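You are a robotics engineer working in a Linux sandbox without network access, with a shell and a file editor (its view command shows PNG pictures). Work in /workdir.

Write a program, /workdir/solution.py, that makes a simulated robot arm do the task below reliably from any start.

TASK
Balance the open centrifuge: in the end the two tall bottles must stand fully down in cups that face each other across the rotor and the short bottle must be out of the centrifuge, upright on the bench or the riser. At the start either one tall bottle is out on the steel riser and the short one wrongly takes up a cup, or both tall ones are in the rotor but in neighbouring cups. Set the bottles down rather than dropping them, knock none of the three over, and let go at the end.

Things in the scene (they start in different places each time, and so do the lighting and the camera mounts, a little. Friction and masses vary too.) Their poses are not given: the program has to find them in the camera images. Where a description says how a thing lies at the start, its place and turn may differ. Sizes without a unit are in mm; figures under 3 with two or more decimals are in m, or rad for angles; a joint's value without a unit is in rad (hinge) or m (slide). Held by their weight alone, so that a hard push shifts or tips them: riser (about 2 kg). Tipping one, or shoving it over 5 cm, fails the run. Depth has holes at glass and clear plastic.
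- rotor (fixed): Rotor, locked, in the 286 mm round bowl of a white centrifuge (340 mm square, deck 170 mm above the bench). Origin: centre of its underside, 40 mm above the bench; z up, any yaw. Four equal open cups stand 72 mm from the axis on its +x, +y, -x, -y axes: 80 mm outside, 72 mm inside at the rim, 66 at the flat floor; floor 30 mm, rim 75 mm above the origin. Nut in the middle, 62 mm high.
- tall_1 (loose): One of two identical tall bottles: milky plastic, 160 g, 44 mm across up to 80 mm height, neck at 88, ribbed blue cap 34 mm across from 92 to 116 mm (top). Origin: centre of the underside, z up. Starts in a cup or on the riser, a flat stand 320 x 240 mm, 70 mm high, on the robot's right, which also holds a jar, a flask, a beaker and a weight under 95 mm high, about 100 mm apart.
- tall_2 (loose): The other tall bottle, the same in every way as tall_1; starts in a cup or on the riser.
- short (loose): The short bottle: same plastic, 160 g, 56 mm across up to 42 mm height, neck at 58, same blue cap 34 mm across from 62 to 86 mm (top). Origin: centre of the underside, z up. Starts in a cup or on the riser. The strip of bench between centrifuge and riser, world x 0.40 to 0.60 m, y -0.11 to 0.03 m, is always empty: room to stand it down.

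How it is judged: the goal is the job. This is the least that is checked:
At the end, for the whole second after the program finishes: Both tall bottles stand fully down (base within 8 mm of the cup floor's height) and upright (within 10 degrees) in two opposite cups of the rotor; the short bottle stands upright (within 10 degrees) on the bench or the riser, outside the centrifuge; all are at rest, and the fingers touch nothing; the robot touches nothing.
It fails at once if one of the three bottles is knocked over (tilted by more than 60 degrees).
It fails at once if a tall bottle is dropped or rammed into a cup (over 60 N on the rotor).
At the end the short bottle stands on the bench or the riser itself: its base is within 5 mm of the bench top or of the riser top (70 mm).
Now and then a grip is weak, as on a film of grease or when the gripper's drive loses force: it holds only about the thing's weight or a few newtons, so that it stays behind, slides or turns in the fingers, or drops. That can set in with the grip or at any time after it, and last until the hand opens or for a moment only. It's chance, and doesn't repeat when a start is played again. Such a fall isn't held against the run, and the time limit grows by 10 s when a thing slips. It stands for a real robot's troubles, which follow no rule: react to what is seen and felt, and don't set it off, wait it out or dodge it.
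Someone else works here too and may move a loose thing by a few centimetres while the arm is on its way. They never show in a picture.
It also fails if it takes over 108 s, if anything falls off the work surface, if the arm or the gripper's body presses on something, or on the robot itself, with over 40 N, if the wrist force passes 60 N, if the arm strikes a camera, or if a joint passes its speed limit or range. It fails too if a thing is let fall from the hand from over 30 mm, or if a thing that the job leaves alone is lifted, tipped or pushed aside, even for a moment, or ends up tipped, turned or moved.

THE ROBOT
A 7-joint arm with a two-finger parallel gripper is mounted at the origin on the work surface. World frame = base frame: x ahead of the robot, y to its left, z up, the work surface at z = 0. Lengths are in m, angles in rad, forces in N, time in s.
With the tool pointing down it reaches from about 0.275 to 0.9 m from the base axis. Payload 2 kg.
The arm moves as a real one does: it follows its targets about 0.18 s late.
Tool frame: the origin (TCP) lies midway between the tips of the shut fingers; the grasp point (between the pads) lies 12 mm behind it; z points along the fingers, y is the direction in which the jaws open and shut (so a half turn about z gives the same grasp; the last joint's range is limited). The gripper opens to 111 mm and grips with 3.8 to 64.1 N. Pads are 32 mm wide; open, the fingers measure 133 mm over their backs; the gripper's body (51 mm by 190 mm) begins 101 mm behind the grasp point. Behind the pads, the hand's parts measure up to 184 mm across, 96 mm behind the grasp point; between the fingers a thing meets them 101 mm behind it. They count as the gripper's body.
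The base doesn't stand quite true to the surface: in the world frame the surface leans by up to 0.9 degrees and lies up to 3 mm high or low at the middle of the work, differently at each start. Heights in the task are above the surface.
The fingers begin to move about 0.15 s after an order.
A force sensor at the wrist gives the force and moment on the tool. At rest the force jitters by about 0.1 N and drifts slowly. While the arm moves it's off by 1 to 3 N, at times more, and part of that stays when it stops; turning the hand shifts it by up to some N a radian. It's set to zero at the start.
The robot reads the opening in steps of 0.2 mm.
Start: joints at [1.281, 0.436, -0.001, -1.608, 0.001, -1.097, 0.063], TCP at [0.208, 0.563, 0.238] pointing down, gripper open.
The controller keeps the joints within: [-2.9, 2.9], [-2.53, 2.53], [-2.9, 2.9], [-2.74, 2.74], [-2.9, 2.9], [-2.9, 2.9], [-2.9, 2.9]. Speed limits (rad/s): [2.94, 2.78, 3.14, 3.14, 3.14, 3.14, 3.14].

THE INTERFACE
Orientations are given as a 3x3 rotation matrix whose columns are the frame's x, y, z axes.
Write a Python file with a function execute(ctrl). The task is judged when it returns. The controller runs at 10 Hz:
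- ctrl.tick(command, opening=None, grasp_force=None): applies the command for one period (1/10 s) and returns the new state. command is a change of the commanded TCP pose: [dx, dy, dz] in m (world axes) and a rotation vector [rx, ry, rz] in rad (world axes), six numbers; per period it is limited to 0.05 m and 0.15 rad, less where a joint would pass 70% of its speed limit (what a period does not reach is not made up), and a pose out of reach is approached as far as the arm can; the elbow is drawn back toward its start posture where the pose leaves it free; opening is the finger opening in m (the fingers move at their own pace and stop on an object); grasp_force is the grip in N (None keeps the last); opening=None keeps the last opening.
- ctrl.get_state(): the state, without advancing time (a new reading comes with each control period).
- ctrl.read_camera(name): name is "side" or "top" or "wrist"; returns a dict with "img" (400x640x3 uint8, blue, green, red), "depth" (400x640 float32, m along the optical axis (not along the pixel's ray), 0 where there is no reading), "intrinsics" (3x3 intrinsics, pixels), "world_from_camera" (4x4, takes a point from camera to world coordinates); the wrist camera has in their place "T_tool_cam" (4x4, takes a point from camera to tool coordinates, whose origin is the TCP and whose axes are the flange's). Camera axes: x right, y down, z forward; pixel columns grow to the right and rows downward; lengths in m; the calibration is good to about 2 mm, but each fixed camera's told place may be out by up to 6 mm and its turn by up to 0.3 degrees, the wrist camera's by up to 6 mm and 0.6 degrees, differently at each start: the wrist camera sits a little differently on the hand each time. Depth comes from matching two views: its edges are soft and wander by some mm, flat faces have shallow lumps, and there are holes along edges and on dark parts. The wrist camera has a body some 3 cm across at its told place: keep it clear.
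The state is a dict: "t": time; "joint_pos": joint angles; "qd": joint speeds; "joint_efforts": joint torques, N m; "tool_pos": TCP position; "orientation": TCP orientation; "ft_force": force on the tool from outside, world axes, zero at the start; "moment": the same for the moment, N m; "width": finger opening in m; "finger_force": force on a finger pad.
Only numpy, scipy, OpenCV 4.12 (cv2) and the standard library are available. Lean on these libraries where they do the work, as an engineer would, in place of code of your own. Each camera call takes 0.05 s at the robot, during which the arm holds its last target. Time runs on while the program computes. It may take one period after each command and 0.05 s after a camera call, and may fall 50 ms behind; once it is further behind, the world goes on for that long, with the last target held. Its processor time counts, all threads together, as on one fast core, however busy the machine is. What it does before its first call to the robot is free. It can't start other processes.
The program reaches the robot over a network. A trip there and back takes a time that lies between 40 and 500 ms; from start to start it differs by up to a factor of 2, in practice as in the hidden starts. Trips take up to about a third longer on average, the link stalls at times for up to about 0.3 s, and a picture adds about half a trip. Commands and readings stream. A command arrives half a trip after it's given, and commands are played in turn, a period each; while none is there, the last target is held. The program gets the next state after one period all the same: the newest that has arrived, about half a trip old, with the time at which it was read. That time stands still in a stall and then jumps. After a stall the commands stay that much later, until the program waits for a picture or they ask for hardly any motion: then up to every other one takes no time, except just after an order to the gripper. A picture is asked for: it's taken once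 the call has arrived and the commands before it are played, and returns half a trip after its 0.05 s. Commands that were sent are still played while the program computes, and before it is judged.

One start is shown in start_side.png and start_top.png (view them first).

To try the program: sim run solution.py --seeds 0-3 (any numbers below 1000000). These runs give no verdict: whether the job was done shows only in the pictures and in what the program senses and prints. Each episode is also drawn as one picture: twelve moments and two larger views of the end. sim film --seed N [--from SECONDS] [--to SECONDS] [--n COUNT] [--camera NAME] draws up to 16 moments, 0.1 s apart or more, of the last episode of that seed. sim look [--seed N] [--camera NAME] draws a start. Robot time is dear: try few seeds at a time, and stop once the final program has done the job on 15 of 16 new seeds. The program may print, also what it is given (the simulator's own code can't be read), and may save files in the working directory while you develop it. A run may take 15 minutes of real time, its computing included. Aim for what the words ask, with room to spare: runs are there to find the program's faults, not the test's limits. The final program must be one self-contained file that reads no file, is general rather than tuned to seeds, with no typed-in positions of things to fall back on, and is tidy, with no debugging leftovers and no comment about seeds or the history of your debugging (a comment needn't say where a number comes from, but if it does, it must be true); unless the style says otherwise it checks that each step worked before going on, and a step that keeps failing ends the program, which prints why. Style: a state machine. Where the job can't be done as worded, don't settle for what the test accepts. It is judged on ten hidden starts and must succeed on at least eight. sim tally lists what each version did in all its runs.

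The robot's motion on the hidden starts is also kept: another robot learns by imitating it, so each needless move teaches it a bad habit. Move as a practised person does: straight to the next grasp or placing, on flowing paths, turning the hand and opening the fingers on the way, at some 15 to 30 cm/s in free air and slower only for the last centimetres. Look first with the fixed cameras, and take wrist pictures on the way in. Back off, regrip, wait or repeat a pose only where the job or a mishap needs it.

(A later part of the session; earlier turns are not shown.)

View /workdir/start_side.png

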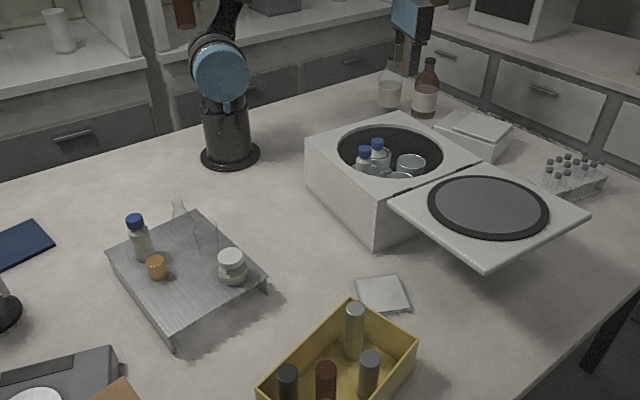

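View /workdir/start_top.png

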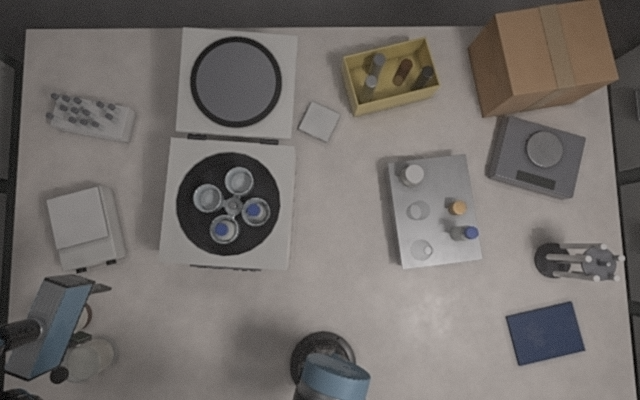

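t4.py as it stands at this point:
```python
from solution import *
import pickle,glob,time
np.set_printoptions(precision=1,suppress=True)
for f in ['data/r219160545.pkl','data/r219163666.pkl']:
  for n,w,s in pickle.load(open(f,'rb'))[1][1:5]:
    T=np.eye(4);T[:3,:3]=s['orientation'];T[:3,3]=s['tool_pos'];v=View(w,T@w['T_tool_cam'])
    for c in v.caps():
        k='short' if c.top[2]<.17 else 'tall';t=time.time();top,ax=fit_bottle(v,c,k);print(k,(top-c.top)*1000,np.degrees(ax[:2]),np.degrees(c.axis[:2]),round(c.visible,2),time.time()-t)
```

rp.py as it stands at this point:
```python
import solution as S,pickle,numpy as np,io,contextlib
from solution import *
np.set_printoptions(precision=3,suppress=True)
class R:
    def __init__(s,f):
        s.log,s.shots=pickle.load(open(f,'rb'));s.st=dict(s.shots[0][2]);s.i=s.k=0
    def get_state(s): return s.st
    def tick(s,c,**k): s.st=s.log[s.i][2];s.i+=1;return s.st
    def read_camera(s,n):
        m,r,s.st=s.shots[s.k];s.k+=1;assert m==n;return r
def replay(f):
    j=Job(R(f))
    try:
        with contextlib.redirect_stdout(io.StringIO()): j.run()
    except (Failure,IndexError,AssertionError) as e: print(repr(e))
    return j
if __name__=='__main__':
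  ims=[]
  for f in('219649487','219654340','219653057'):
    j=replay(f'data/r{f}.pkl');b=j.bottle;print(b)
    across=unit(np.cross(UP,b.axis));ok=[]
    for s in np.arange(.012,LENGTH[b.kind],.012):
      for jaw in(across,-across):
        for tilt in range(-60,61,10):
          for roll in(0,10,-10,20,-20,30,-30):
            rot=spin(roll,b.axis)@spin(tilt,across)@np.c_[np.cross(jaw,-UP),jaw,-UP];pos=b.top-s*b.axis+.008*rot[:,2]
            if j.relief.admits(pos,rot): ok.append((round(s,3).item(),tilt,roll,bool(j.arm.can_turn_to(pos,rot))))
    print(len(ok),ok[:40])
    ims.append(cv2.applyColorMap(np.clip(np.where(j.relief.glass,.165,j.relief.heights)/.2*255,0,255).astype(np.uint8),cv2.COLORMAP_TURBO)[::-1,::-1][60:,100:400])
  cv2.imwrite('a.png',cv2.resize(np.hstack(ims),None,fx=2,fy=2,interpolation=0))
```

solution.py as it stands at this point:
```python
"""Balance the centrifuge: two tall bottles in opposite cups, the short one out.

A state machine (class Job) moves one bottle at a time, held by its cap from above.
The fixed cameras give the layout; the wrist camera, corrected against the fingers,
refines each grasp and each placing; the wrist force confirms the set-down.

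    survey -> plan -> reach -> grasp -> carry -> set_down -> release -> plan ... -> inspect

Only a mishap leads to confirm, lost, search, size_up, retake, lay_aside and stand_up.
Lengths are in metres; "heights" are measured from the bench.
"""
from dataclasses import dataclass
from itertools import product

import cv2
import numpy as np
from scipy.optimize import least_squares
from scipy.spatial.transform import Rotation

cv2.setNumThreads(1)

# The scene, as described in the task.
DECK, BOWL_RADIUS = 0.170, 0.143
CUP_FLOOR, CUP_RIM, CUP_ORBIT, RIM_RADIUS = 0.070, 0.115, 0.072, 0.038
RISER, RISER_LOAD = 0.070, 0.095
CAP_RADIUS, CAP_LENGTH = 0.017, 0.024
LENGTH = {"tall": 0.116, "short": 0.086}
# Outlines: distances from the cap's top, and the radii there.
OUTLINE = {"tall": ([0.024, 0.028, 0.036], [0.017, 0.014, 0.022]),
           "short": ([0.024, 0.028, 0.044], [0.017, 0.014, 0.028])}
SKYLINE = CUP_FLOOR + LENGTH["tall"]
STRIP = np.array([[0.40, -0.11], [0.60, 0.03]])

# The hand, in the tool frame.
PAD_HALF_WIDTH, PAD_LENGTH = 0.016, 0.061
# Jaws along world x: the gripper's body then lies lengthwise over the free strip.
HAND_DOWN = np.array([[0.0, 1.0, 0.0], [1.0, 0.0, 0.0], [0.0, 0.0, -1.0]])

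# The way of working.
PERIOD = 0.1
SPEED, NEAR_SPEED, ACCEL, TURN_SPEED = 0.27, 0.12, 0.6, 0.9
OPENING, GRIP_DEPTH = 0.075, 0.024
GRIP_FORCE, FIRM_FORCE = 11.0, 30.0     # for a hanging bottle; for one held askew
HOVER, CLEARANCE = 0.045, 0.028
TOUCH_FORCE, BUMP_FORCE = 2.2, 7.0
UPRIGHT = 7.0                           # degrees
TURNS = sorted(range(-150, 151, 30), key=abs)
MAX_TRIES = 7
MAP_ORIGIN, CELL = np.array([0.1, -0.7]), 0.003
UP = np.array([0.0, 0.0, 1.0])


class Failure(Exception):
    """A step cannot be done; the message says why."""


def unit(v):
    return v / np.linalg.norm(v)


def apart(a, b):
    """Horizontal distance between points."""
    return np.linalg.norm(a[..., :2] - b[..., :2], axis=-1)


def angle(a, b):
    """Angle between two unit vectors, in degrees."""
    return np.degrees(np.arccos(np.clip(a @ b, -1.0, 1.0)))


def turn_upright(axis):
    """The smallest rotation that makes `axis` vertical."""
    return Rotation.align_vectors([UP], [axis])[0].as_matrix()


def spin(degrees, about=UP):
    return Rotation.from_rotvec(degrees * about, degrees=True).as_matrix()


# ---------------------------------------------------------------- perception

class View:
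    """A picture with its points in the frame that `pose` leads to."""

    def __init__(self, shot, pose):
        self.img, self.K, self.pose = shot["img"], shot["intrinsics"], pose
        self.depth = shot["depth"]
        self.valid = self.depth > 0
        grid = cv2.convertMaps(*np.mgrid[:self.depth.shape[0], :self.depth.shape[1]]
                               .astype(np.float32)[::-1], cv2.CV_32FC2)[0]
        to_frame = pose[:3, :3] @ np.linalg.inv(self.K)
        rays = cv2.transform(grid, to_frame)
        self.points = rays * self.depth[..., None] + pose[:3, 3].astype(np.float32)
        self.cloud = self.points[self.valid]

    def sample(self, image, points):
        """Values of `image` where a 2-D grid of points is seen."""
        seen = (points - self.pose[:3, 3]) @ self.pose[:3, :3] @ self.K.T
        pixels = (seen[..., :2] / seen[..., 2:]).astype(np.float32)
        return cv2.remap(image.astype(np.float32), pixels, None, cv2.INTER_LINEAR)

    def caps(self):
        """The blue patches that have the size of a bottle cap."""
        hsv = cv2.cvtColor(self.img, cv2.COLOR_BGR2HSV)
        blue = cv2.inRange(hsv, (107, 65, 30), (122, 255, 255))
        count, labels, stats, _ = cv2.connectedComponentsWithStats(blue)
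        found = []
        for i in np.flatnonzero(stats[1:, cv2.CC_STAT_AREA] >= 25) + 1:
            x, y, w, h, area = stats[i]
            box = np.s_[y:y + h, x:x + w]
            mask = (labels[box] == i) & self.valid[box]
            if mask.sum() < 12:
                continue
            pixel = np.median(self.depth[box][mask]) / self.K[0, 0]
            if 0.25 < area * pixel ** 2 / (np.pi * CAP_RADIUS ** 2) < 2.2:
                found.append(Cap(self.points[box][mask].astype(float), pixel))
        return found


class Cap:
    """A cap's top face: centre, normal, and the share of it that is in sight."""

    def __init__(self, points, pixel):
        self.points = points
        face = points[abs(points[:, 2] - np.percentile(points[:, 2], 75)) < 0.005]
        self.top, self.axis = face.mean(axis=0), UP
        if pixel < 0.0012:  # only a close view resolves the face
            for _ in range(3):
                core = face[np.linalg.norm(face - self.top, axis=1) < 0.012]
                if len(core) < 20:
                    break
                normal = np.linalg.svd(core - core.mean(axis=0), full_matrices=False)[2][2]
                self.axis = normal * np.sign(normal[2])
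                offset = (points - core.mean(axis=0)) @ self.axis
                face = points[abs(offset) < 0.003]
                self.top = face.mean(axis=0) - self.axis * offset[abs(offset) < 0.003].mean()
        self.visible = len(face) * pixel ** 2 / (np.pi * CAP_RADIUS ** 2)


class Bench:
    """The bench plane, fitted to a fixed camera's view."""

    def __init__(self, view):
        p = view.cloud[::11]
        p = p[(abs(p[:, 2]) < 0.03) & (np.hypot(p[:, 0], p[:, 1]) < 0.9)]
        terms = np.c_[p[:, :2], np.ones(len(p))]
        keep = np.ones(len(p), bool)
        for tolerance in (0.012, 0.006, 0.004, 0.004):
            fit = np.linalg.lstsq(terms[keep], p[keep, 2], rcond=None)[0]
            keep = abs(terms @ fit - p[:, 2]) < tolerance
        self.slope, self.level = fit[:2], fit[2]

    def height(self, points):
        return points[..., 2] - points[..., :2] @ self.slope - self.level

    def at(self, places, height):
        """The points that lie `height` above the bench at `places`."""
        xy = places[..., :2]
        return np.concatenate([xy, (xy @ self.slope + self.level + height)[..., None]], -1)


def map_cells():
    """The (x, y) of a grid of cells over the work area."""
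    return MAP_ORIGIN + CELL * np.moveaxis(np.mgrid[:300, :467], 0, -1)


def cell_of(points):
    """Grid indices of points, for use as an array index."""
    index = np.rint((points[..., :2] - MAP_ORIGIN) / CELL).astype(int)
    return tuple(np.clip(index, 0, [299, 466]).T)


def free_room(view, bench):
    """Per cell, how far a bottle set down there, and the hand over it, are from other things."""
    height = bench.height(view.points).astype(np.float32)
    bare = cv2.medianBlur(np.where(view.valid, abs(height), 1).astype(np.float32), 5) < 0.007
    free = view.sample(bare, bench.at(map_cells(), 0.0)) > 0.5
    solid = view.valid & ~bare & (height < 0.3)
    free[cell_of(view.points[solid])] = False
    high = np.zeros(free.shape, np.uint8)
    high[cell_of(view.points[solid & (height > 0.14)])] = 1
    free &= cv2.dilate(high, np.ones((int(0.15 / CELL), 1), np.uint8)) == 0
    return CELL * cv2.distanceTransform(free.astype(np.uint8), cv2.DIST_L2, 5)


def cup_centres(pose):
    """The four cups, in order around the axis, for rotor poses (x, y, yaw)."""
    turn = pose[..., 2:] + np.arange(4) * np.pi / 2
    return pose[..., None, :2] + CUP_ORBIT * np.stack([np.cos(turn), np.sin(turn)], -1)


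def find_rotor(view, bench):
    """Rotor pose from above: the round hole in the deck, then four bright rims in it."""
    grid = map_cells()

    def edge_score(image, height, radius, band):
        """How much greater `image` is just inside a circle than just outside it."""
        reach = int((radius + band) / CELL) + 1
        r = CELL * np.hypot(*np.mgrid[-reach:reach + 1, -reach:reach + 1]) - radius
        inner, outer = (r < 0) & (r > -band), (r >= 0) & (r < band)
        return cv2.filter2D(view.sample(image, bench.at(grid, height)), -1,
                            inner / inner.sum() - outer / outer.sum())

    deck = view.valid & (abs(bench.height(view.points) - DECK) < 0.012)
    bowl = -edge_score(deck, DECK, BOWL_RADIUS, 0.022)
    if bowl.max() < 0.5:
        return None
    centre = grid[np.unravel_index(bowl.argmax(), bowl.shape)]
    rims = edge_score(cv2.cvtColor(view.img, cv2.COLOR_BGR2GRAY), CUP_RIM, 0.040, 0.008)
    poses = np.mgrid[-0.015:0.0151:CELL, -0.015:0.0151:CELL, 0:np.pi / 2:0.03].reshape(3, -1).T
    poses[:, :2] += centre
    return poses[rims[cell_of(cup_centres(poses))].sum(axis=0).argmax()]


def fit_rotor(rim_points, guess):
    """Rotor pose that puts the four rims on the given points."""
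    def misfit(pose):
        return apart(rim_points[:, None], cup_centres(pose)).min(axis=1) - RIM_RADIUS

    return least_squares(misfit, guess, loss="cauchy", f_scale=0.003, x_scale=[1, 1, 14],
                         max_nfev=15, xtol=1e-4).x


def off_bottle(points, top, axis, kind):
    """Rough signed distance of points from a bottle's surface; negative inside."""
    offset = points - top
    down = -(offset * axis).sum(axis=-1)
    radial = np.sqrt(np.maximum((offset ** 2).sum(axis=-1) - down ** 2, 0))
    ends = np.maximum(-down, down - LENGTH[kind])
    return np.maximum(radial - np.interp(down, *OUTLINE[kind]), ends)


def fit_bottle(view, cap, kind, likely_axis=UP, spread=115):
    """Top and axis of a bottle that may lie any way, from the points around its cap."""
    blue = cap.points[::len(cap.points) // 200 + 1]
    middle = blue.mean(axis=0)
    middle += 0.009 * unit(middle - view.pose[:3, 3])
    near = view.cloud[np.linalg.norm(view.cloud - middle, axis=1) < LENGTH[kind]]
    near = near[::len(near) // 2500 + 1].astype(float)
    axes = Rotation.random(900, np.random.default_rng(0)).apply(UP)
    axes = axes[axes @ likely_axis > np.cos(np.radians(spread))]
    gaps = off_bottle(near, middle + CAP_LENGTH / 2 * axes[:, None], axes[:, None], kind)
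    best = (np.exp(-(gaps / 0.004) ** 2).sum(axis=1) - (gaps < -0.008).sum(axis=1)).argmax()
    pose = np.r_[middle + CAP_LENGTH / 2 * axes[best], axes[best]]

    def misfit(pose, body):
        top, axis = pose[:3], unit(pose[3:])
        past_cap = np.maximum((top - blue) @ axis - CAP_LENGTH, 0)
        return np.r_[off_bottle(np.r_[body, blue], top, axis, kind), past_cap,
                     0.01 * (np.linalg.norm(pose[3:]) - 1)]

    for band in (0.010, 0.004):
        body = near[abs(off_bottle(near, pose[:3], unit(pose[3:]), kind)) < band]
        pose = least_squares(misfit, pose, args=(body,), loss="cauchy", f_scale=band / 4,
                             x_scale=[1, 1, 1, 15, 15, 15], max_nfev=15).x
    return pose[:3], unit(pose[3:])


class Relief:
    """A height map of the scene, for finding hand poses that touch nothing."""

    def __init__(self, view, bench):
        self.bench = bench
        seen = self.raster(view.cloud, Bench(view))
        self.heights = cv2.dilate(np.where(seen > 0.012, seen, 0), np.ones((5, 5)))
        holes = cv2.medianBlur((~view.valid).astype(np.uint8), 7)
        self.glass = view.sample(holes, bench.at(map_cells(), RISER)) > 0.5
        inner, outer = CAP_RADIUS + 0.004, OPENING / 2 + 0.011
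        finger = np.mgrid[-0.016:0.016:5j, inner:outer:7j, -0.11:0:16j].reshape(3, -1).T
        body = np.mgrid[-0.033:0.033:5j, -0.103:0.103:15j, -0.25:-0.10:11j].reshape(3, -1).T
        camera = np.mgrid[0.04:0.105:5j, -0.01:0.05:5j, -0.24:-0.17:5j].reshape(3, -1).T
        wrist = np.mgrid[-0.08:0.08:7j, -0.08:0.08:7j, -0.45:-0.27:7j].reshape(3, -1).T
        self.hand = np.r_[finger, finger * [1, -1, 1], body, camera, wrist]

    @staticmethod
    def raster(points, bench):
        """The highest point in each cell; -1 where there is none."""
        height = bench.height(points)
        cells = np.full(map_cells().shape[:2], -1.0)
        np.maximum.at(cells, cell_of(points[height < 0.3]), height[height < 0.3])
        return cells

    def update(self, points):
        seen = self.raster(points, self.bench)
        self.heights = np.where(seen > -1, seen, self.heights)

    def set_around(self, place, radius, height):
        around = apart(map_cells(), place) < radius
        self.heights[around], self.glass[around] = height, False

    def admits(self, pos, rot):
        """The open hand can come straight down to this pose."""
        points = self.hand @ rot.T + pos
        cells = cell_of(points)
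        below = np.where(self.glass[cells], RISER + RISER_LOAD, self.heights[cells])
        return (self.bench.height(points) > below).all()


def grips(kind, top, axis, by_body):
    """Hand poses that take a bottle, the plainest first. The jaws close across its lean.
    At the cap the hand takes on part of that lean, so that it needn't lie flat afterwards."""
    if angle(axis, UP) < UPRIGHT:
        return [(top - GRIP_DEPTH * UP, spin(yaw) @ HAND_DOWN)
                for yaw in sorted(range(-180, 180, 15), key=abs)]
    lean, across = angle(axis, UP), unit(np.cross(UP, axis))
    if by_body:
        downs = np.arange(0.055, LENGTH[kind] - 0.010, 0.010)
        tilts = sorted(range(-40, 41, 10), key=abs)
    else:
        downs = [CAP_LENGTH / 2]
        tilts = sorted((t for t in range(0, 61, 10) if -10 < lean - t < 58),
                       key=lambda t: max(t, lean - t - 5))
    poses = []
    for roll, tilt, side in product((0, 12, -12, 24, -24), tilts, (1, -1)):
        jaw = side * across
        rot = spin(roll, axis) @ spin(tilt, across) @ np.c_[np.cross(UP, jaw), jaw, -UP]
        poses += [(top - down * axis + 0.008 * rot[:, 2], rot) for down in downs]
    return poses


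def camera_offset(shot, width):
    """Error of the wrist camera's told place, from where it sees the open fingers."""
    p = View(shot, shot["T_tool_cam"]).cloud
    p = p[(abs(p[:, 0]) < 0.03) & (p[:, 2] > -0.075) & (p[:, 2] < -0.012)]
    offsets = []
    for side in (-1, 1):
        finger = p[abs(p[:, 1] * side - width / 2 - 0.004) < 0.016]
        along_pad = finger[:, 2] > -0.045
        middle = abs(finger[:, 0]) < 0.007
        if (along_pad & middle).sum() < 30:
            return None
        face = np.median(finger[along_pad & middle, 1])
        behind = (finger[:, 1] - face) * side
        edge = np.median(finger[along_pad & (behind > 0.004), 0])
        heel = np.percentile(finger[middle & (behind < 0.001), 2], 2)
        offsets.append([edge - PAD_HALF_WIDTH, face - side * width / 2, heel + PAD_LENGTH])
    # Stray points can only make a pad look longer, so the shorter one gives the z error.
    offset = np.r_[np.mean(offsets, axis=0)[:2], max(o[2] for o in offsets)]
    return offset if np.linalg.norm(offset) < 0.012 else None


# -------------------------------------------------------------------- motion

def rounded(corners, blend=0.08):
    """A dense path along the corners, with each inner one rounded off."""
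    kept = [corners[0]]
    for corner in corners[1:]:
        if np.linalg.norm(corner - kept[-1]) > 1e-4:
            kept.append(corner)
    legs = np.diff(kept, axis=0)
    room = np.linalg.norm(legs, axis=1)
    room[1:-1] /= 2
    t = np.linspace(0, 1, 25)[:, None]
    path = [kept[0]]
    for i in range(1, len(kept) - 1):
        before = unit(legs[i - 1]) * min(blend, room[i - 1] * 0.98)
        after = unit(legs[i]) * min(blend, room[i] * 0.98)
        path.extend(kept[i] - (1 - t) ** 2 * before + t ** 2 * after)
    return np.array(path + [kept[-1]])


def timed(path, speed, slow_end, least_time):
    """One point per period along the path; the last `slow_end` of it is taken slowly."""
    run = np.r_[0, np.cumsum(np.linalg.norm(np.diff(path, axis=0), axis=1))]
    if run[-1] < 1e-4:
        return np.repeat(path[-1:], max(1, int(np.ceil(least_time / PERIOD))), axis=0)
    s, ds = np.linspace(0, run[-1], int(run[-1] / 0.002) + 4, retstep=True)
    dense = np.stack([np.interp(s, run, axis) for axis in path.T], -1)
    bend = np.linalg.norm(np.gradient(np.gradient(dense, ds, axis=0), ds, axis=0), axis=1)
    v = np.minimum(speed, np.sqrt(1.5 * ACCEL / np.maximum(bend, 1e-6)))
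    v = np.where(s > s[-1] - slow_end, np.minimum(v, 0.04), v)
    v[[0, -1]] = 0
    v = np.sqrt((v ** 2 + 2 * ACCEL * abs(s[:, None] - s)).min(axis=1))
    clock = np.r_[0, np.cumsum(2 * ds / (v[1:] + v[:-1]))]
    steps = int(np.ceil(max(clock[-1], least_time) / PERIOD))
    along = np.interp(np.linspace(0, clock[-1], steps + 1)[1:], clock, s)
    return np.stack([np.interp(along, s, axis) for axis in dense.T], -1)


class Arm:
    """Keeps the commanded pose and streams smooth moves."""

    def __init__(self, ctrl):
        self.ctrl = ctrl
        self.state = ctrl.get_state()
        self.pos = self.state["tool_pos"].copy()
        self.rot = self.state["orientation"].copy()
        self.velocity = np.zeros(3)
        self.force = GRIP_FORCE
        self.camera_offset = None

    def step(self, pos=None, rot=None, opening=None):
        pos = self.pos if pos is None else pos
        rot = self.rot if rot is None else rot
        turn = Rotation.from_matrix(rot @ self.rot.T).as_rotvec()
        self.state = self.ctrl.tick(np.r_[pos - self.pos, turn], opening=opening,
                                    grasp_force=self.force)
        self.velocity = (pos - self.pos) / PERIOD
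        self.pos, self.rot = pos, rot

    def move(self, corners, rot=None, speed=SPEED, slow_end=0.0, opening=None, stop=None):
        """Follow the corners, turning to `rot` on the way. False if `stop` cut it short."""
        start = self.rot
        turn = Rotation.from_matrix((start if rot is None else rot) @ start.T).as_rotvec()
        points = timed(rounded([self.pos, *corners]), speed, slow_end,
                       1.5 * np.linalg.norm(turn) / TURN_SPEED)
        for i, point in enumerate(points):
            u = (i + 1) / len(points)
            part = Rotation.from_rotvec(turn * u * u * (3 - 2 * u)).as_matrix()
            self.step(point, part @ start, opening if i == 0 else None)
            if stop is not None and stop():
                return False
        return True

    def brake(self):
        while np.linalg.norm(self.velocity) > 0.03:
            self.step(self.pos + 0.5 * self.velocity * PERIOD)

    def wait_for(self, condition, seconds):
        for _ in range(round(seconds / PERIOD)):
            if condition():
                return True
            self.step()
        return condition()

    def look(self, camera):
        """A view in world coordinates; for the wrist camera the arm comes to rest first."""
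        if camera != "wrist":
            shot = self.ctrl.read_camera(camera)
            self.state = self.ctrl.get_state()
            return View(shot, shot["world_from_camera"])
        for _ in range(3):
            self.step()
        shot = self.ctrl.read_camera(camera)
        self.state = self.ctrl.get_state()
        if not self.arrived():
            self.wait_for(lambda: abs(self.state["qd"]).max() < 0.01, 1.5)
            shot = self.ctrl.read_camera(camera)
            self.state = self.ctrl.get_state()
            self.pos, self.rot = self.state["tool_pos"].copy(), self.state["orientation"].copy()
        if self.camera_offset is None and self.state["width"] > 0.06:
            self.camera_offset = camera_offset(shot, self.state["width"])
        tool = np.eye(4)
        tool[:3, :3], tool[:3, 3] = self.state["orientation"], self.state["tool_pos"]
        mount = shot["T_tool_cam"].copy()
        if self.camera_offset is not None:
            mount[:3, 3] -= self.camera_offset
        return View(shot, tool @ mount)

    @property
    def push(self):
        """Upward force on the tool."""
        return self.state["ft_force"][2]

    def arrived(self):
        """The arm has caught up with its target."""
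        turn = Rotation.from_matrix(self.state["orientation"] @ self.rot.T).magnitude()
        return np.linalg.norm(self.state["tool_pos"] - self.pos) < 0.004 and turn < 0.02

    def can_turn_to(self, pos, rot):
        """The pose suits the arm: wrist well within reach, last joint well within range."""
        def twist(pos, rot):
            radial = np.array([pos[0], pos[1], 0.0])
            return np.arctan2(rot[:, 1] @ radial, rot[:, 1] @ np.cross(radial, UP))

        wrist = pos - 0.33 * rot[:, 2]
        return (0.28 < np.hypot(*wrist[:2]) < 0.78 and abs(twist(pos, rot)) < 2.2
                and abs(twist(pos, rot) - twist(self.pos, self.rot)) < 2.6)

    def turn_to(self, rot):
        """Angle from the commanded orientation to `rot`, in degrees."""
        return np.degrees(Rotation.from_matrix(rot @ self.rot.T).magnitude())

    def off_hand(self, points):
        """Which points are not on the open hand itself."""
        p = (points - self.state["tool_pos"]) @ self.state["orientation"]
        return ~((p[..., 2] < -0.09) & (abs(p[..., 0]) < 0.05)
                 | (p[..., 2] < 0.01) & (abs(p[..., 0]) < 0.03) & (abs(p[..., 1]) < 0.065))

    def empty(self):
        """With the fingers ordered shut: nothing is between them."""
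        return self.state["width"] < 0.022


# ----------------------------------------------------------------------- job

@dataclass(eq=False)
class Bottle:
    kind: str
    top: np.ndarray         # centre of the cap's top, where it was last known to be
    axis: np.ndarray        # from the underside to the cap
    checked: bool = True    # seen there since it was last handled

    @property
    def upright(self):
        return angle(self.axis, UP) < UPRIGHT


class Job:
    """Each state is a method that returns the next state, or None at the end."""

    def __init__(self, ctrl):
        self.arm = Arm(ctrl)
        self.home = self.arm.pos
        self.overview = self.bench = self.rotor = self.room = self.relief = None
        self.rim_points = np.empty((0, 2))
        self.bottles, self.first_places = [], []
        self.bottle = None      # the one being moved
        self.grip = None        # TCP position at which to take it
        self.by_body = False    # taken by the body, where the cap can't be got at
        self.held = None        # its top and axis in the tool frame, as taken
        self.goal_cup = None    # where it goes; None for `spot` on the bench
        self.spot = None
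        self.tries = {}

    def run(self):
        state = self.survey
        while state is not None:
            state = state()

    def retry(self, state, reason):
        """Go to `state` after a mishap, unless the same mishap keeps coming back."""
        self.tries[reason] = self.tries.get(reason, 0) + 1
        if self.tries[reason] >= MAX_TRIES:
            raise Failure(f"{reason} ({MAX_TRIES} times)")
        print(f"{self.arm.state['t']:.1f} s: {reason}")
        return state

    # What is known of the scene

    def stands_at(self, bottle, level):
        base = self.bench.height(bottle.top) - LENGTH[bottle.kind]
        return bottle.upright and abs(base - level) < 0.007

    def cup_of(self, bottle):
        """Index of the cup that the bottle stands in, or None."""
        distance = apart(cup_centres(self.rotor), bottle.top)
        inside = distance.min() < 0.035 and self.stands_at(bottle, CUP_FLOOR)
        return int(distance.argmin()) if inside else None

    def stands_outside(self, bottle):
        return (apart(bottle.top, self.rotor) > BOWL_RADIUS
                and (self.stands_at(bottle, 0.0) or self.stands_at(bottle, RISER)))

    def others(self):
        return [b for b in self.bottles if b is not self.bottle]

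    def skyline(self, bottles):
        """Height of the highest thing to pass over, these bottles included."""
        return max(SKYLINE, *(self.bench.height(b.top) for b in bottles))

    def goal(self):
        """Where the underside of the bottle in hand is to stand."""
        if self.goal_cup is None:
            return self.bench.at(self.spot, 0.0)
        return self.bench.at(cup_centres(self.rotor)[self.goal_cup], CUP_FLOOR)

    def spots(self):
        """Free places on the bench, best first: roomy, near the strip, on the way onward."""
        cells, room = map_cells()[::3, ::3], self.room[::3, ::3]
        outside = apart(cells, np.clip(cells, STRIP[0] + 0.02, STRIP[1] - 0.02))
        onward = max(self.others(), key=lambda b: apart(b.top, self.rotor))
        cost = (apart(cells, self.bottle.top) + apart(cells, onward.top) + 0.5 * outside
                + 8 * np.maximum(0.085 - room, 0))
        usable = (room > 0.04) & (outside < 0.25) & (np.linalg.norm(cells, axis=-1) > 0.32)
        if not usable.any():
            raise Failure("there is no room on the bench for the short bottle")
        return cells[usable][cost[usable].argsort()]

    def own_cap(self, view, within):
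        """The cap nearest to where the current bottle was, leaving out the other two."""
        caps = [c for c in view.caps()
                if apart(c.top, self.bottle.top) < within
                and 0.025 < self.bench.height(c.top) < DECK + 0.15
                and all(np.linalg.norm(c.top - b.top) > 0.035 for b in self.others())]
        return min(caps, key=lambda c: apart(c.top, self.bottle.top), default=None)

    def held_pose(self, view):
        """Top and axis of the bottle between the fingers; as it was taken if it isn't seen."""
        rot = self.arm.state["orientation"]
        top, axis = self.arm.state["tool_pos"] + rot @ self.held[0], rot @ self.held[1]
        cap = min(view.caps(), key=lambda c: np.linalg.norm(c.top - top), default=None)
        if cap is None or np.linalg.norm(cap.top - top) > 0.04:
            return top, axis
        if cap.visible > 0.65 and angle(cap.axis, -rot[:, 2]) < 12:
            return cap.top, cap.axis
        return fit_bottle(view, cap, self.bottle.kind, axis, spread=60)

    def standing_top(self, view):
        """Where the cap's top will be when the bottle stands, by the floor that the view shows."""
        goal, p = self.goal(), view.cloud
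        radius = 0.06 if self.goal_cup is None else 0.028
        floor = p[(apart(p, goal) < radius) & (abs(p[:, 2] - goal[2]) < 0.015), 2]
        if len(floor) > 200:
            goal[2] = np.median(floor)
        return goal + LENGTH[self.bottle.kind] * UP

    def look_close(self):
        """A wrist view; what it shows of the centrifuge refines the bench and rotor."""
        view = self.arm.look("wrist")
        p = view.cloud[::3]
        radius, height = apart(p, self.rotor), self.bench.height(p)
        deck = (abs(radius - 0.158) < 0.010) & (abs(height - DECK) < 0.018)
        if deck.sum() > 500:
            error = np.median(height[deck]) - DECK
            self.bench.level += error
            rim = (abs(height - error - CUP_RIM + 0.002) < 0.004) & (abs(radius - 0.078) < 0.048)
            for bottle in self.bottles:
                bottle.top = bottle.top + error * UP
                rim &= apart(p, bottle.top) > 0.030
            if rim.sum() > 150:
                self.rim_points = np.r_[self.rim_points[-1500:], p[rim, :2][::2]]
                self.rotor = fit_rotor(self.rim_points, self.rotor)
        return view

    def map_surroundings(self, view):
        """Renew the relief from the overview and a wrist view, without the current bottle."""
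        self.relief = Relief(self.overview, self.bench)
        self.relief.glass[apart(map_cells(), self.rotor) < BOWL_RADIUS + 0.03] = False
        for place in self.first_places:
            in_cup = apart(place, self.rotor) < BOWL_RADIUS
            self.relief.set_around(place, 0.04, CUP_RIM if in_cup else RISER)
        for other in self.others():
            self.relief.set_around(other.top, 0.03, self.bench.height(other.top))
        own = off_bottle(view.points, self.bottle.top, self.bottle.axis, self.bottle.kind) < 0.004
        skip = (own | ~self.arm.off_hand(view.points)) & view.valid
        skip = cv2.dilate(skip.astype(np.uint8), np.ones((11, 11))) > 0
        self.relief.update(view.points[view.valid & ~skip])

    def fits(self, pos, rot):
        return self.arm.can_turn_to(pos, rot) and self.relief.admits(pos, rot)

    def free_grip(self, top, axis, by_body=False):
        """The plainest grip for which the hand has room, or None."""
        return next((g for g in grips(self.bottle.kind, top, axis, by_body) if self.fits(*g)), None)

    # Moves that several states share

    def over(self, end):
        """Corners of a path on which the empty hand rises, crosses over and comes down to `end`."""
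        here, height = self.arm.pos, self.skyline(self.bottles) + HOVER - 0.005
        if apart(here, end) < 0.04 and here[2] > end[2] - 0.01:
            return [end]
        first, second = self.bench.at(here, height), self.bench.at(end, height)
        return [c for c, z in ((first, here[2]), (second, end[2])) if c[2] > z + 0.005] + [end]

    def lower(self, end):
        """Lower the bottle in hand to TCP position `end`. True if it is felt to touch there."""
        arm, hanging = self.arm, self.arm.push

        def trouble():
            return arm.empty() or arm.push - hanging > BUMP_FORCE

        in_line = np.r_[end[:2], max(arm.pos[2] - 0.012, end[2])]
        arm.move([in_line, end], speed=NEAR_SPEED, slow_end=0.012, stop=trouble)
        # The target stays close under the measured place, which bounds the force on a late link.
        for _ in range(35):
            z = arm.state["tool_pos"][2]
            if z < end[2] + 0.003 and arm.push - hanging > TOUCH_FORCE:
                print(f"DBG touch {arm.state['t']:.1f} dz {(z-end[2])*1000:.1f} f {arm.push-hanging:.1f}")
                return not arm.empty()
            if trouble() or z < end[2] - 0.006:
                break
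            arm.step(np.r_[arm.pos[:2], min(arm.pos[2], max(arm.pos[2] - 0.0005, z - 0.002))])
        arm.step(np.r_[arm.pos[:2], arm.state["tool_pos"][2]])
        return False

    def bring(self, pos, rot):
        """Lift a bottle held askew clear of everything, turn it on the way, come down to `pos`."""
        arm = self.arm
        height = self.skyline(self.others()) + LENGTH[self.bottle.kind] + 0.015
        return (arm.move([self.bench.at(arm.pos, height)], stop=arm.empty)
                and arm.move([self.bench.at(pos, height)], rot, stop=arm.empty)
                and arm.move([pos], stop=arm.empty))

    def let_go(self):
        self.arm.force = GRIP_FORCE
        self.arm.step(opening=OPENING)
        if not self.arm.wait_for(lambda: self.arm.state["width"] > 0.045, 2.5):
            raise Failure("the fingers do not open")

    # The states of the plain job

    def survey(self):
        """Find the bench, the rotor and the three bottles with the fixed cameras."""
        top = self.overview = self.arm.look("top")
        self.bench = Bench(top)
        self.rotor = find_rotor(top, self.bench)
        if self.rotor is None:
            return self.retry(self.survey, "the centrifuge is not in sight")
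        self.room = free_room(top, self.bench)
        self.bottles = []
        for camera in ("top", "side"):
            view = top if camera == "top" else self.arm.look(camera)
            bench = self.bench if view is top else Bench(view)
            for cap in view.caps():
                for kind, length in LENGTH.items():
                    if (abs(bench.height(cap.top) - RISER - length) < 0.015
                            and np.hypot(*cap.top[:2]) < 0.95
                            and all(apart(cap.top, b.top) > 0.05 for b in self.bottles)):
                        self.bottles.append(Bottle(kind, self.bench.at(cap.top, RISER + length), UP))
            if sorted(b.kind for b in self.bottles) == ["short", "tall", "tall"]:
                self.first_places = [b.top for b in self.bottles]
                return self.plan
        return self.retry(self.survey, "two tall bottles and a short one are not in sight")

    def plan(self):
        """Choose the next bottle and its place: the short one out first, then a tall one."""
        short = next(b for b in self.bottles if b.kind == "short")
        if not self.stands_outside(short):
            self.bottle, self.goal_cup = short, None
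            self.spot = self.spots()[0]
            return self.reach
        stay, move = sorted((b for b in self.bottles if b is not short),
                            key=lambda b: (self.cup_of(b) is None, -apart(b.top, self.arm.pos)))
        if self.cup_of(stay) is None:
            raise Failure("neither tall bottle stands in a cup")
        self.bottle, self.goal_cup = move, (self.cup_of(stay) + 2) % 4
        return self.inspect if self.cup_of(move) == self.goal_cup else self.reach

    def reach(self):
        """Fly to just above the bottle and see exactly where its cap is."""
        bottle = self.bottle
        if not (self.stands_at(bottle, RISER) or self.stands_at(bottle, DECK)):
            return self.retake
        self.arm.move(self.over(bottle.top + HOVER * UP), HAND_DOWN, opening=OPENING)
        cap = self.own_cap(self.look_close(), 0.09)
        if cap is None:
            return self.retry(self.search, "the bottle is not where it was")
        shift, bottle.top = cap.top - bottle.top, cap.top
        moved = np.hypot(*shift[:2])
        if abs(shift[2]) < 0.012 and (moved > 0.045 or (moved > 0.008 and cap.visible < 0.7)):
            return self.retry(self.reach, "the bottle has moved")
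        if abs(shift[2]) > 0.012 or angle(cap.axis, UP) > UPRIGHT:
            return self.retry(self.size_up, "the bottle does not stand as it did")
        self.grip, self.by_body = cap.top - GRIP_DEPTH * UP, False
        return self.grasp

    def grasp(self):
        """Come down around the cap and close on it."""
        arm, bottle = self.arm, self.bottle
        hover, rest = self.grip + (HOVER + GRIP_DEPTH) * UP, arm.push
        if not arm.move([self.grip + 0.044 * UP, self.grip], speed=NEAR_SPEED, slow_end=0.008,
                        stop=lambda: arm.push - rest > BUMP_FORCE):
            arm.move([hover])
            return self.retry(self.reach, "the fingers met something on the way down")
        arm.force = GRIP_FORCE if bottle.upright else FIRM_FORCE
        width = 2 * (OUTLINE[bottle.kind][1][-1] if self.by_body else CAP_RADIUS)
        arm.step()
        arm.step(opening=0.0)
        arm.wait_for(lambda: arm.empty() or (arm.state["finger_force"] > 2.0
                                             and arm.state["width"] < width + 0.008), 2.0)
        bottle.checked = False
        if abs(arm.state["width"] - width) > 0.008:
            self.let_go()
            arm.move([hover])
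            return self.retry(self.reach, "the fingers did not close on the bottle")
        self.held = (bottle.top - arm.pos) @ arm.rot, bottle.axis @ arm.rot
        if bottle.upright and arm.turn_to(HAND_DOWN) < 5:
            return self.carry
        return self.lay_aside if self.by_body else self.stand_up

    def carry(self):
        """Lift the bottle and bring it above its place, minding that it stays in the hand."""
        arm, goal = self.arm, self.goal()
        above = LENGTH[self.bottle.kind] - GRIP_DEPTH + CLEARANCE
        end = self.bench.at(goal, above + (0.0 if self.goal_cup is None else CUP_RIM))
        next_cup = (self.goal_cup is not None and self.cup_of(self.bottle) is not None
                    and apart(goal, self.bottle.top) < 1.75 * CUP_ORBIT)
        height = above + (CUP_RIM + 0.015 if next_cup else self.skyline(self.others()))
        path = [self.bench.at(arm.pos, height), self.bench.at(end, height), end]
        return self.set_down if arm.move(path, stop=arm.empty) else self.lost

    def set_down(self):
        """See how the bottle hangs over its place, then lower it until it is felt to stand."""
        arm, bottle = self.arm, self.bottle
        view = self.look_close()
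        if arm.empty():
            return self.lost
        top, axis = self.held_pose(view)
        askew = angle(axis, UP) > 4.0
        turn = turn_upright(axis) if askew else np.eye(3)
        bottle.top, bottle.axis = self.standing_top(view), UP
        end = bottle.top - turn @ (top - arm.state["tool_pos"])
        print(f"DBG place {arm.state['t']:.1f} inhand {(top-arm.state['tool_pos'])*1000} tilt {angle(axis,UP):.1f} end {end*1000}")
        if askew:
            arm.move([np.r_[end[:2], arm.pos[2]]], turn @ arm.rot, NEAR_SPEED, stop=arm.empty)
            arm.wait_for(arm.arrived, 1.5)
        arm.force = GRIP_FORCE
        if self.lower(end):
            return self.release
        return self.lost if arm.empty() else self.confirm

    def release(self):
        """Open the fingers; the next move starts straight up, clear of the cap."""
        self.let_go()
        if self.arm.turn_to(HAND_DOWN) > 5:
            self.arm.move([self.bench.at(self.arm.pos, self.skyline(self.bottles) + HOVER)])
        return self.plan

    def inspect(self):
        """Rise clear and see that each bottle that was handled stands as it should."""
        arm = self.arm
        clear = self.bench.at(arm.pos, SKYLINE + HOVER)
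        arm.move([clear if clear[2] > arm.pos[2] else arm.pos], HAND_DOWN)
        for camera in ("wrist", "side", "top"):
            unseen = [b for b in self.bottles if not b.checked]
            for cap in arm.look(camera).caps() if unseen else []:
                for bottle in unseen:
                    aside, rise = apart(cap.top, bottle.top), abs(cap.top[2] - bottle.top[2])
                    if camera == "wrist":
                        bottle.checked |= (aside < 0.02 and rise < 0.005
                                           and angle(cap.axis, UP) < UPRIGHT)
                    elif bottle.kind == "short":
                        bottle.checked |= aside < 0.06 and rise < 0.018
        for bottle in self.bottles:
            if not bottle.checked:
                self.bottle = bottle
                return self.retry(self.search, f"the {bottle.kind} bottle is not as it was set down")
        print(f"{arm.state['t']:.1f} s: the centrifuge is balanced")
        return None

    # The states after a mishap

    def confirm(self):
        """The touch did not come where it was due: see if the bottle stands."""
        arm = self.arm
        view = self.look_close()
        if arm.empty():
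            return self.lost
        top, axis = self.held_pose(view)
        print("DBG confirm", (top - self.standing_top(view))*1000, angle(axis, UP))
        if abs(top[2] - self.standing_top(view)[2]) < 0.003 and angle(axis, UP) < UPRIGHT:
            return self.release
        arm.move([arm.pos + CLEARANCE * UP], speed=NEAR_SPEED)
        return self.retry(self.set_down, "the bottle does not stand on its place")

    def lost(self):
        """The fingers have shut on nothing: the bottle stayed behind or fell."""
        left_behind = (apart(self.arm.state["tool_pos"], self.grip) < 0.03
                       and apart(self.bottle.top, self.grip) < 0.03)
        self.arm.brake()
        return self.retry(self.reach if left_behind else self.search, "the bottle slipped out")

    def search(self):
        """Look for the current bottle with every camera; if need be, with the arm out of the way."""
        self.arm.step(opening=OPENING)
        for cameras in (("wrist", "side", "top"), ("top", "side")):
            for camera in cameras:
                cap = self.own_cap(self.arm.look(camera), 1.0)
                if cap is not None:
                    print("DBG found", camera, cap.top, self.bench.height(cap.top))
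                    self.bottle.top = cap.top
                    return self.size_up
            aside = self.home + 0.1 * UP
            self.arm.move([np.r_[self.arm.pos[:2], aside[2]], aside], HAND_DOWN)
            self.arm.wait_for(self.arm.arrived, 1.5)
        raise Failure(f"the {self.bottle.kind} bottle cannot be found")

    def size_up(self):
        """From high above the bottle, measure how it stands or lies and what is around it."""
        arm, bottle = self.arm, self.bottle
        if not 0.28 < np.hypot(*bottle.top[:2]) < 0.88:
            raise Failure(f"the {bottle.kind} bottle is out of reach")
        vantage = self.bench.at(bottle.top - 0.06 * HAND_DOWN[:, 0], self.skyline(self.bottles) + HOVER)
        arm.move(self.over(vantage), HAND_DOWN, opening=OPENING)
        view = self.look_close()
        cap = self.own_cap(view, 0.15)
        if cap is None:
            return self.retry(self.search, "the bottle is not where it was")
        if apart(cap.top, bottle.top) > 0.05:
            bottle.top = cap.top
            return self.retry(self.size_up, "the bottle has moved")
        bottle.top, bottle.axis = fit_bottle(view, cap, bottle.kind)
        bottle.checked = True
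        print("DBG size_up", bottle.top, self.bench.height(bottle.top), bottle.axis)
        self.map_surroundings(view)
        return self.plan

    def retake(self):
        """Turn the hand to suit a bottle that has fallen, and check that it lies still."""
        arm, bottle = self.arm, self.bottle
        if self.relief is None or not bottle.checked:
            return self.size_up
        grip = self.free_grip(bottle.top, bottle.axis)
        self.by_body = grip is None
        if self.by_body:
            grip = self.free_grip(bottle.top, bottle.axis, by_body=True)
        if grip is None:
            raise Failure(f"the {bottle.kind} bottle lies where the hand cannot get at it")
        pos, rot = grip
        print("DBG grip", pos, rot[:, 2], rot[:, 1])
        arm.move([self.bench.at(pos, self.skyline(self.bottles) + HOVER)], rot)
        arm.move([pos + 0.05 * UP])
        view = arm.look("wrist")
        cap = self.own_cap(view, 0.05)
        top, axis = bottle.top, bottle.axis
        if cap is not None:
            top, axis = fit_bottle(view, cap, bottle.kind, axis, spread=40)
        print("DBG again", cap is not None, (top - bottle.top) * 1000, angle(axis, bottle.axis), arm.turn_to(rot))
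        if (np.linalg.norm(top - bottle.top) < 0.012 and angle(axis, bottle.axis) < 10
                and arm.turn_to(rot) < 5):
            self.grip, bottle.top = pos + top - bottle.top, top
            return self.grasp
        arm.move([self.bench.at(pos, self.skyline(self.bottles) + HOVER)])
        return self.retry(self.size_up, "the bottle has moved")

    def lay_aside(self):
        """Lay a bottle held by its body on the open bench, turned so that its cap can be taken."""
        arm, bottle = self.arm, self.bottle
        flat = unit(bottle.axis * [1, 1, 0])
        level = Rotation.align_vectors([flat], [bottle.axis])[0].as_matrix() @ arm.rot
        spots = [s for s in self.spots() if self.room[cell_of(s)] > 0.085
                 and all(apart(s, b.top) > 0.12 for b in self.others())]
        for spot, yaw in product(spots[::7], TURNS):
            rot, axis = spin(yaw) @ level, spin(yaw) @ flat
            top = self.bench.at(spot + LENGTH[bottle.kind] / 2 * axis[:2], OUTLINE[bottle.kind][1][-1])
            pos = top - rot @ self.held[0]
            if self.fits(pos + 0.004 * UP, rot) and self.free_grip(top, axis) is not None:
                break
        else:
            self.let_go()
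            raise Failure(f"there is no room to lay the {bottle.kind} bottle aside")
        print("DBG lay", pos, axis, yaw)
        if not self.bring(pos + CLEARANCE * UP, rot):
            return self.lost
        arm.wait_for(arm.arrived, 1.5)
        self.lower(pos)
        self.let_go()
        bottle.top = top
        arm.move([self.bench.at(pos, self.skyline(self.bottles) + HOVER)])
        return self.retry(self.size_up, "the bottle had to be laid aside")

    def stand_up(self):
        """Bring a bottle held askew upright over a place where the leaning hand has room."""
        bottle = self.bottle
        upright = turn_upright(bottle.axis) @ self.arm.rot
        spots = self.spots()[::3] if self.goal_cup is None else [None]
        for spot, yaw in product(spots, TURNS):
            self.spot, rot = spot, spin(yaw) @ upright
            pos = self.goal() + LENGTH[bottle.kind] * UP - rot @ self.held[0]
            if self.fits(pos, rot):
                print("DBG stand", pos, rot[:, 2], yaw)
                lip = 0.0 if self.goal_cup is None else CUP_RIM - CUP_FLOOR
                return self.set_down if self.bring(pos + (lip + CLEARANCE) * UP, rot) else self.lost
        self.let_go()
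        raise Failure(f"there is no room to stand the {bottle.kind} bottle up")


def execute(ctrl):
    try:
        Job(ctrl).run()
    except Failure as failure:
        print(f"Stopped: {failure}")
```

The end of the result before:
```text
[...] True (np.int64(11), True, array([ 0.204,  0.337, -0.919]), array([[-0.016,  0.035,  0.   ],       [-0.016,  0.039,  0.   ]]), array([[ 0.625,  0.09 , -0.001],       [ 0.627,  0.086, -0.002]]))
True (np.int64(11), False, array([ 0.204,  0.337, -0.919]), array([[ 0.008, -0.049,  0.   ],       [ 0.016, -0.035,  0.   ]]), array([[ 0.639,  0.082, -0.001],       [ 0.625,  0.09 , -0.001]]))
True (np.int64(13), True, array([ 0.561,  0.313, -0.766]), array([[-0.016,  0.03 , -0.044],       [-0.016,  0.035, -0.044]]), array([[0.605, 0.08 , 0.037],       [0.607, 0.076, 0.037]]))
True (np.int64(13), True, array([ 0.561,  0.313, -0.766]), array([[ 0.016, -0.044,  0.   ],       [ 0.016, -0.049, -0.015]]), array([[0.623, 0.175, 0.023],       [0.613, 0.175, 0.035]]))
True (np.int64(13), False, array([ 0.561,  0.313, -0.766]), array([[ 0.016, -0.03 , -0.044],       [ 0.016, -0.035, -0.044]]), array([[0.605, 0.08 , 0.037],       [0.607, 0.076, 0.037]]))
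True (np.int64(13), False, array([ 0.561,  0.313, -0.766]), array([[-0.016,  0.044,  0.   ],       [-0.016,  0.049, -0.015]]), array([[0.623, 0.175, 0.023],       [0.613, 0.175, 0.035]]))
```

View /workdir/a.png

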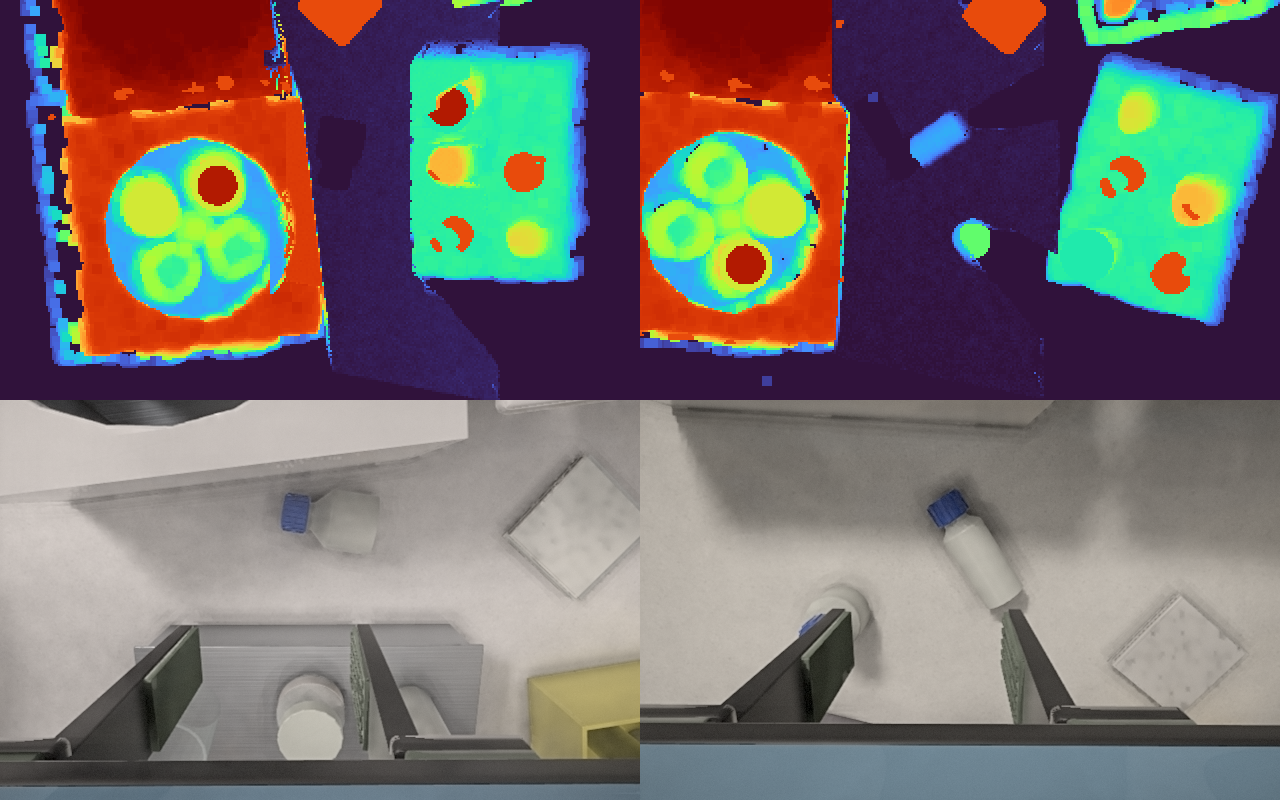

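```bash
cd /workdir; python3 - <<'E'
s=open('solution.py').read()
a=s.index("    gaps = off_bottle(near, middle +");b=s.index("    pose = np.r_[middle")
s=s[:a]+'''    sight = near - view.pose[:3, 3]
    sight /= np.linalg.norm(sight, axis=1, keepdims=True)

    def inside(points):
        tops = middle + CAP_LENGTH / 2 * axes[:, None]
        return (off_bottle(points, tops, axes[:, None], kind) < 0).sum(axis=1)

    # The right axis puts the bottle just behind what is seen, and nowhere in front of it.
    best = (inside(near + 0.012 * sight) - inside(near - 0.015 * sight)).argmax()
'''+s[b:]
s=s.replace("len(near) // 2500","len(near) // 1500")
open('solution.py','w').write(s)
E
python3 t4.py; python3 - <<'E'
from rp import *
for f in('219763010','219770648','219654340','219653057'):
    j=replay(f'data/r{f}.pkl');print(j.bottle)
E
```

View /workdir/pics/film_40_7.png

```text
short [-0.2 -2.1 -0.2] [ 0.4 -0.4] [ 0.1 -0.5] 0.84 0.15574359893798828
tall [ 0.9 -5.   0. ] [-0.9  0.3] [-0.6  1.5] 0.6 0.13283061981201172
short [  9.5  -0.8 -19.8] [41.8 27.9] [ 0.1 28.9] 0.85 0.1371617317199707
tall [ 0.5 -2.5 -0. ] [1.2 0.2] [0.5 0.8] 0.81 0.13446640968322754
tall [ 0.2 -2.3  0. ] [-0.3  0.8] [-0.1  0.8] 0.85 0.1309354305267334
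tall [ 1.9  0.9 -0.2] [ 3.1 -0.3] [-0.9 -0.5] 0.9 0.15109729766845703
short [-0.6 -2.  -0.2] [-0.8 -0.5] [ 0.3 -0.3] 0.84 0.16039228439331055
short [-0.2 -2.2 -0.1] [-0.6 -0. ] [-0.3 -0.2] 0.82 0.14962983131408691
tall [-0.5 -2.5 -0.1] [ 0.1 -0.9] [ 0.  -0.4] 0.82 0.13928985595703125
short [-10.3 -12.2  -9.7] [-38.6 -38. ] [-0.8  5.1] 1.43 0.12372279167175293
tall [-1.8 10.3  0.2] [-0.6 -0.3] [ 1.4 -7.1] 0.33 0.13640594482421875
tall [ 0.1 -2.   0. ] [0.2 0.2] [-0.2 -0.5] 0.83 0.13401246070861816
Failure('the short bottle lies where the hand cannot get at it')
Bottle(kind='short', top=array([ 0.544, -0.009,  0.029]), axis=array([-0.985,  0.172,  0.006]), checked=True)
IndexError('list index out of range')
Bottle(kind='tall', top=array([0.567, 0.109, 0.02 ]), axis=array([-0.551,  0.835,  0.01 ]), checked=True)
IndexError('list index out of range')
Bottle(kind='tall', top=array([0.571, 0.142, 0.041]), axis=array([0., 0., 1.]), checked=False)
IndexError('list index out of range')
Bottle(kind='tall', top=array([0.4  , 0.059, 0.033]), axis=array([0., 0., 1.]), checked=False)
```

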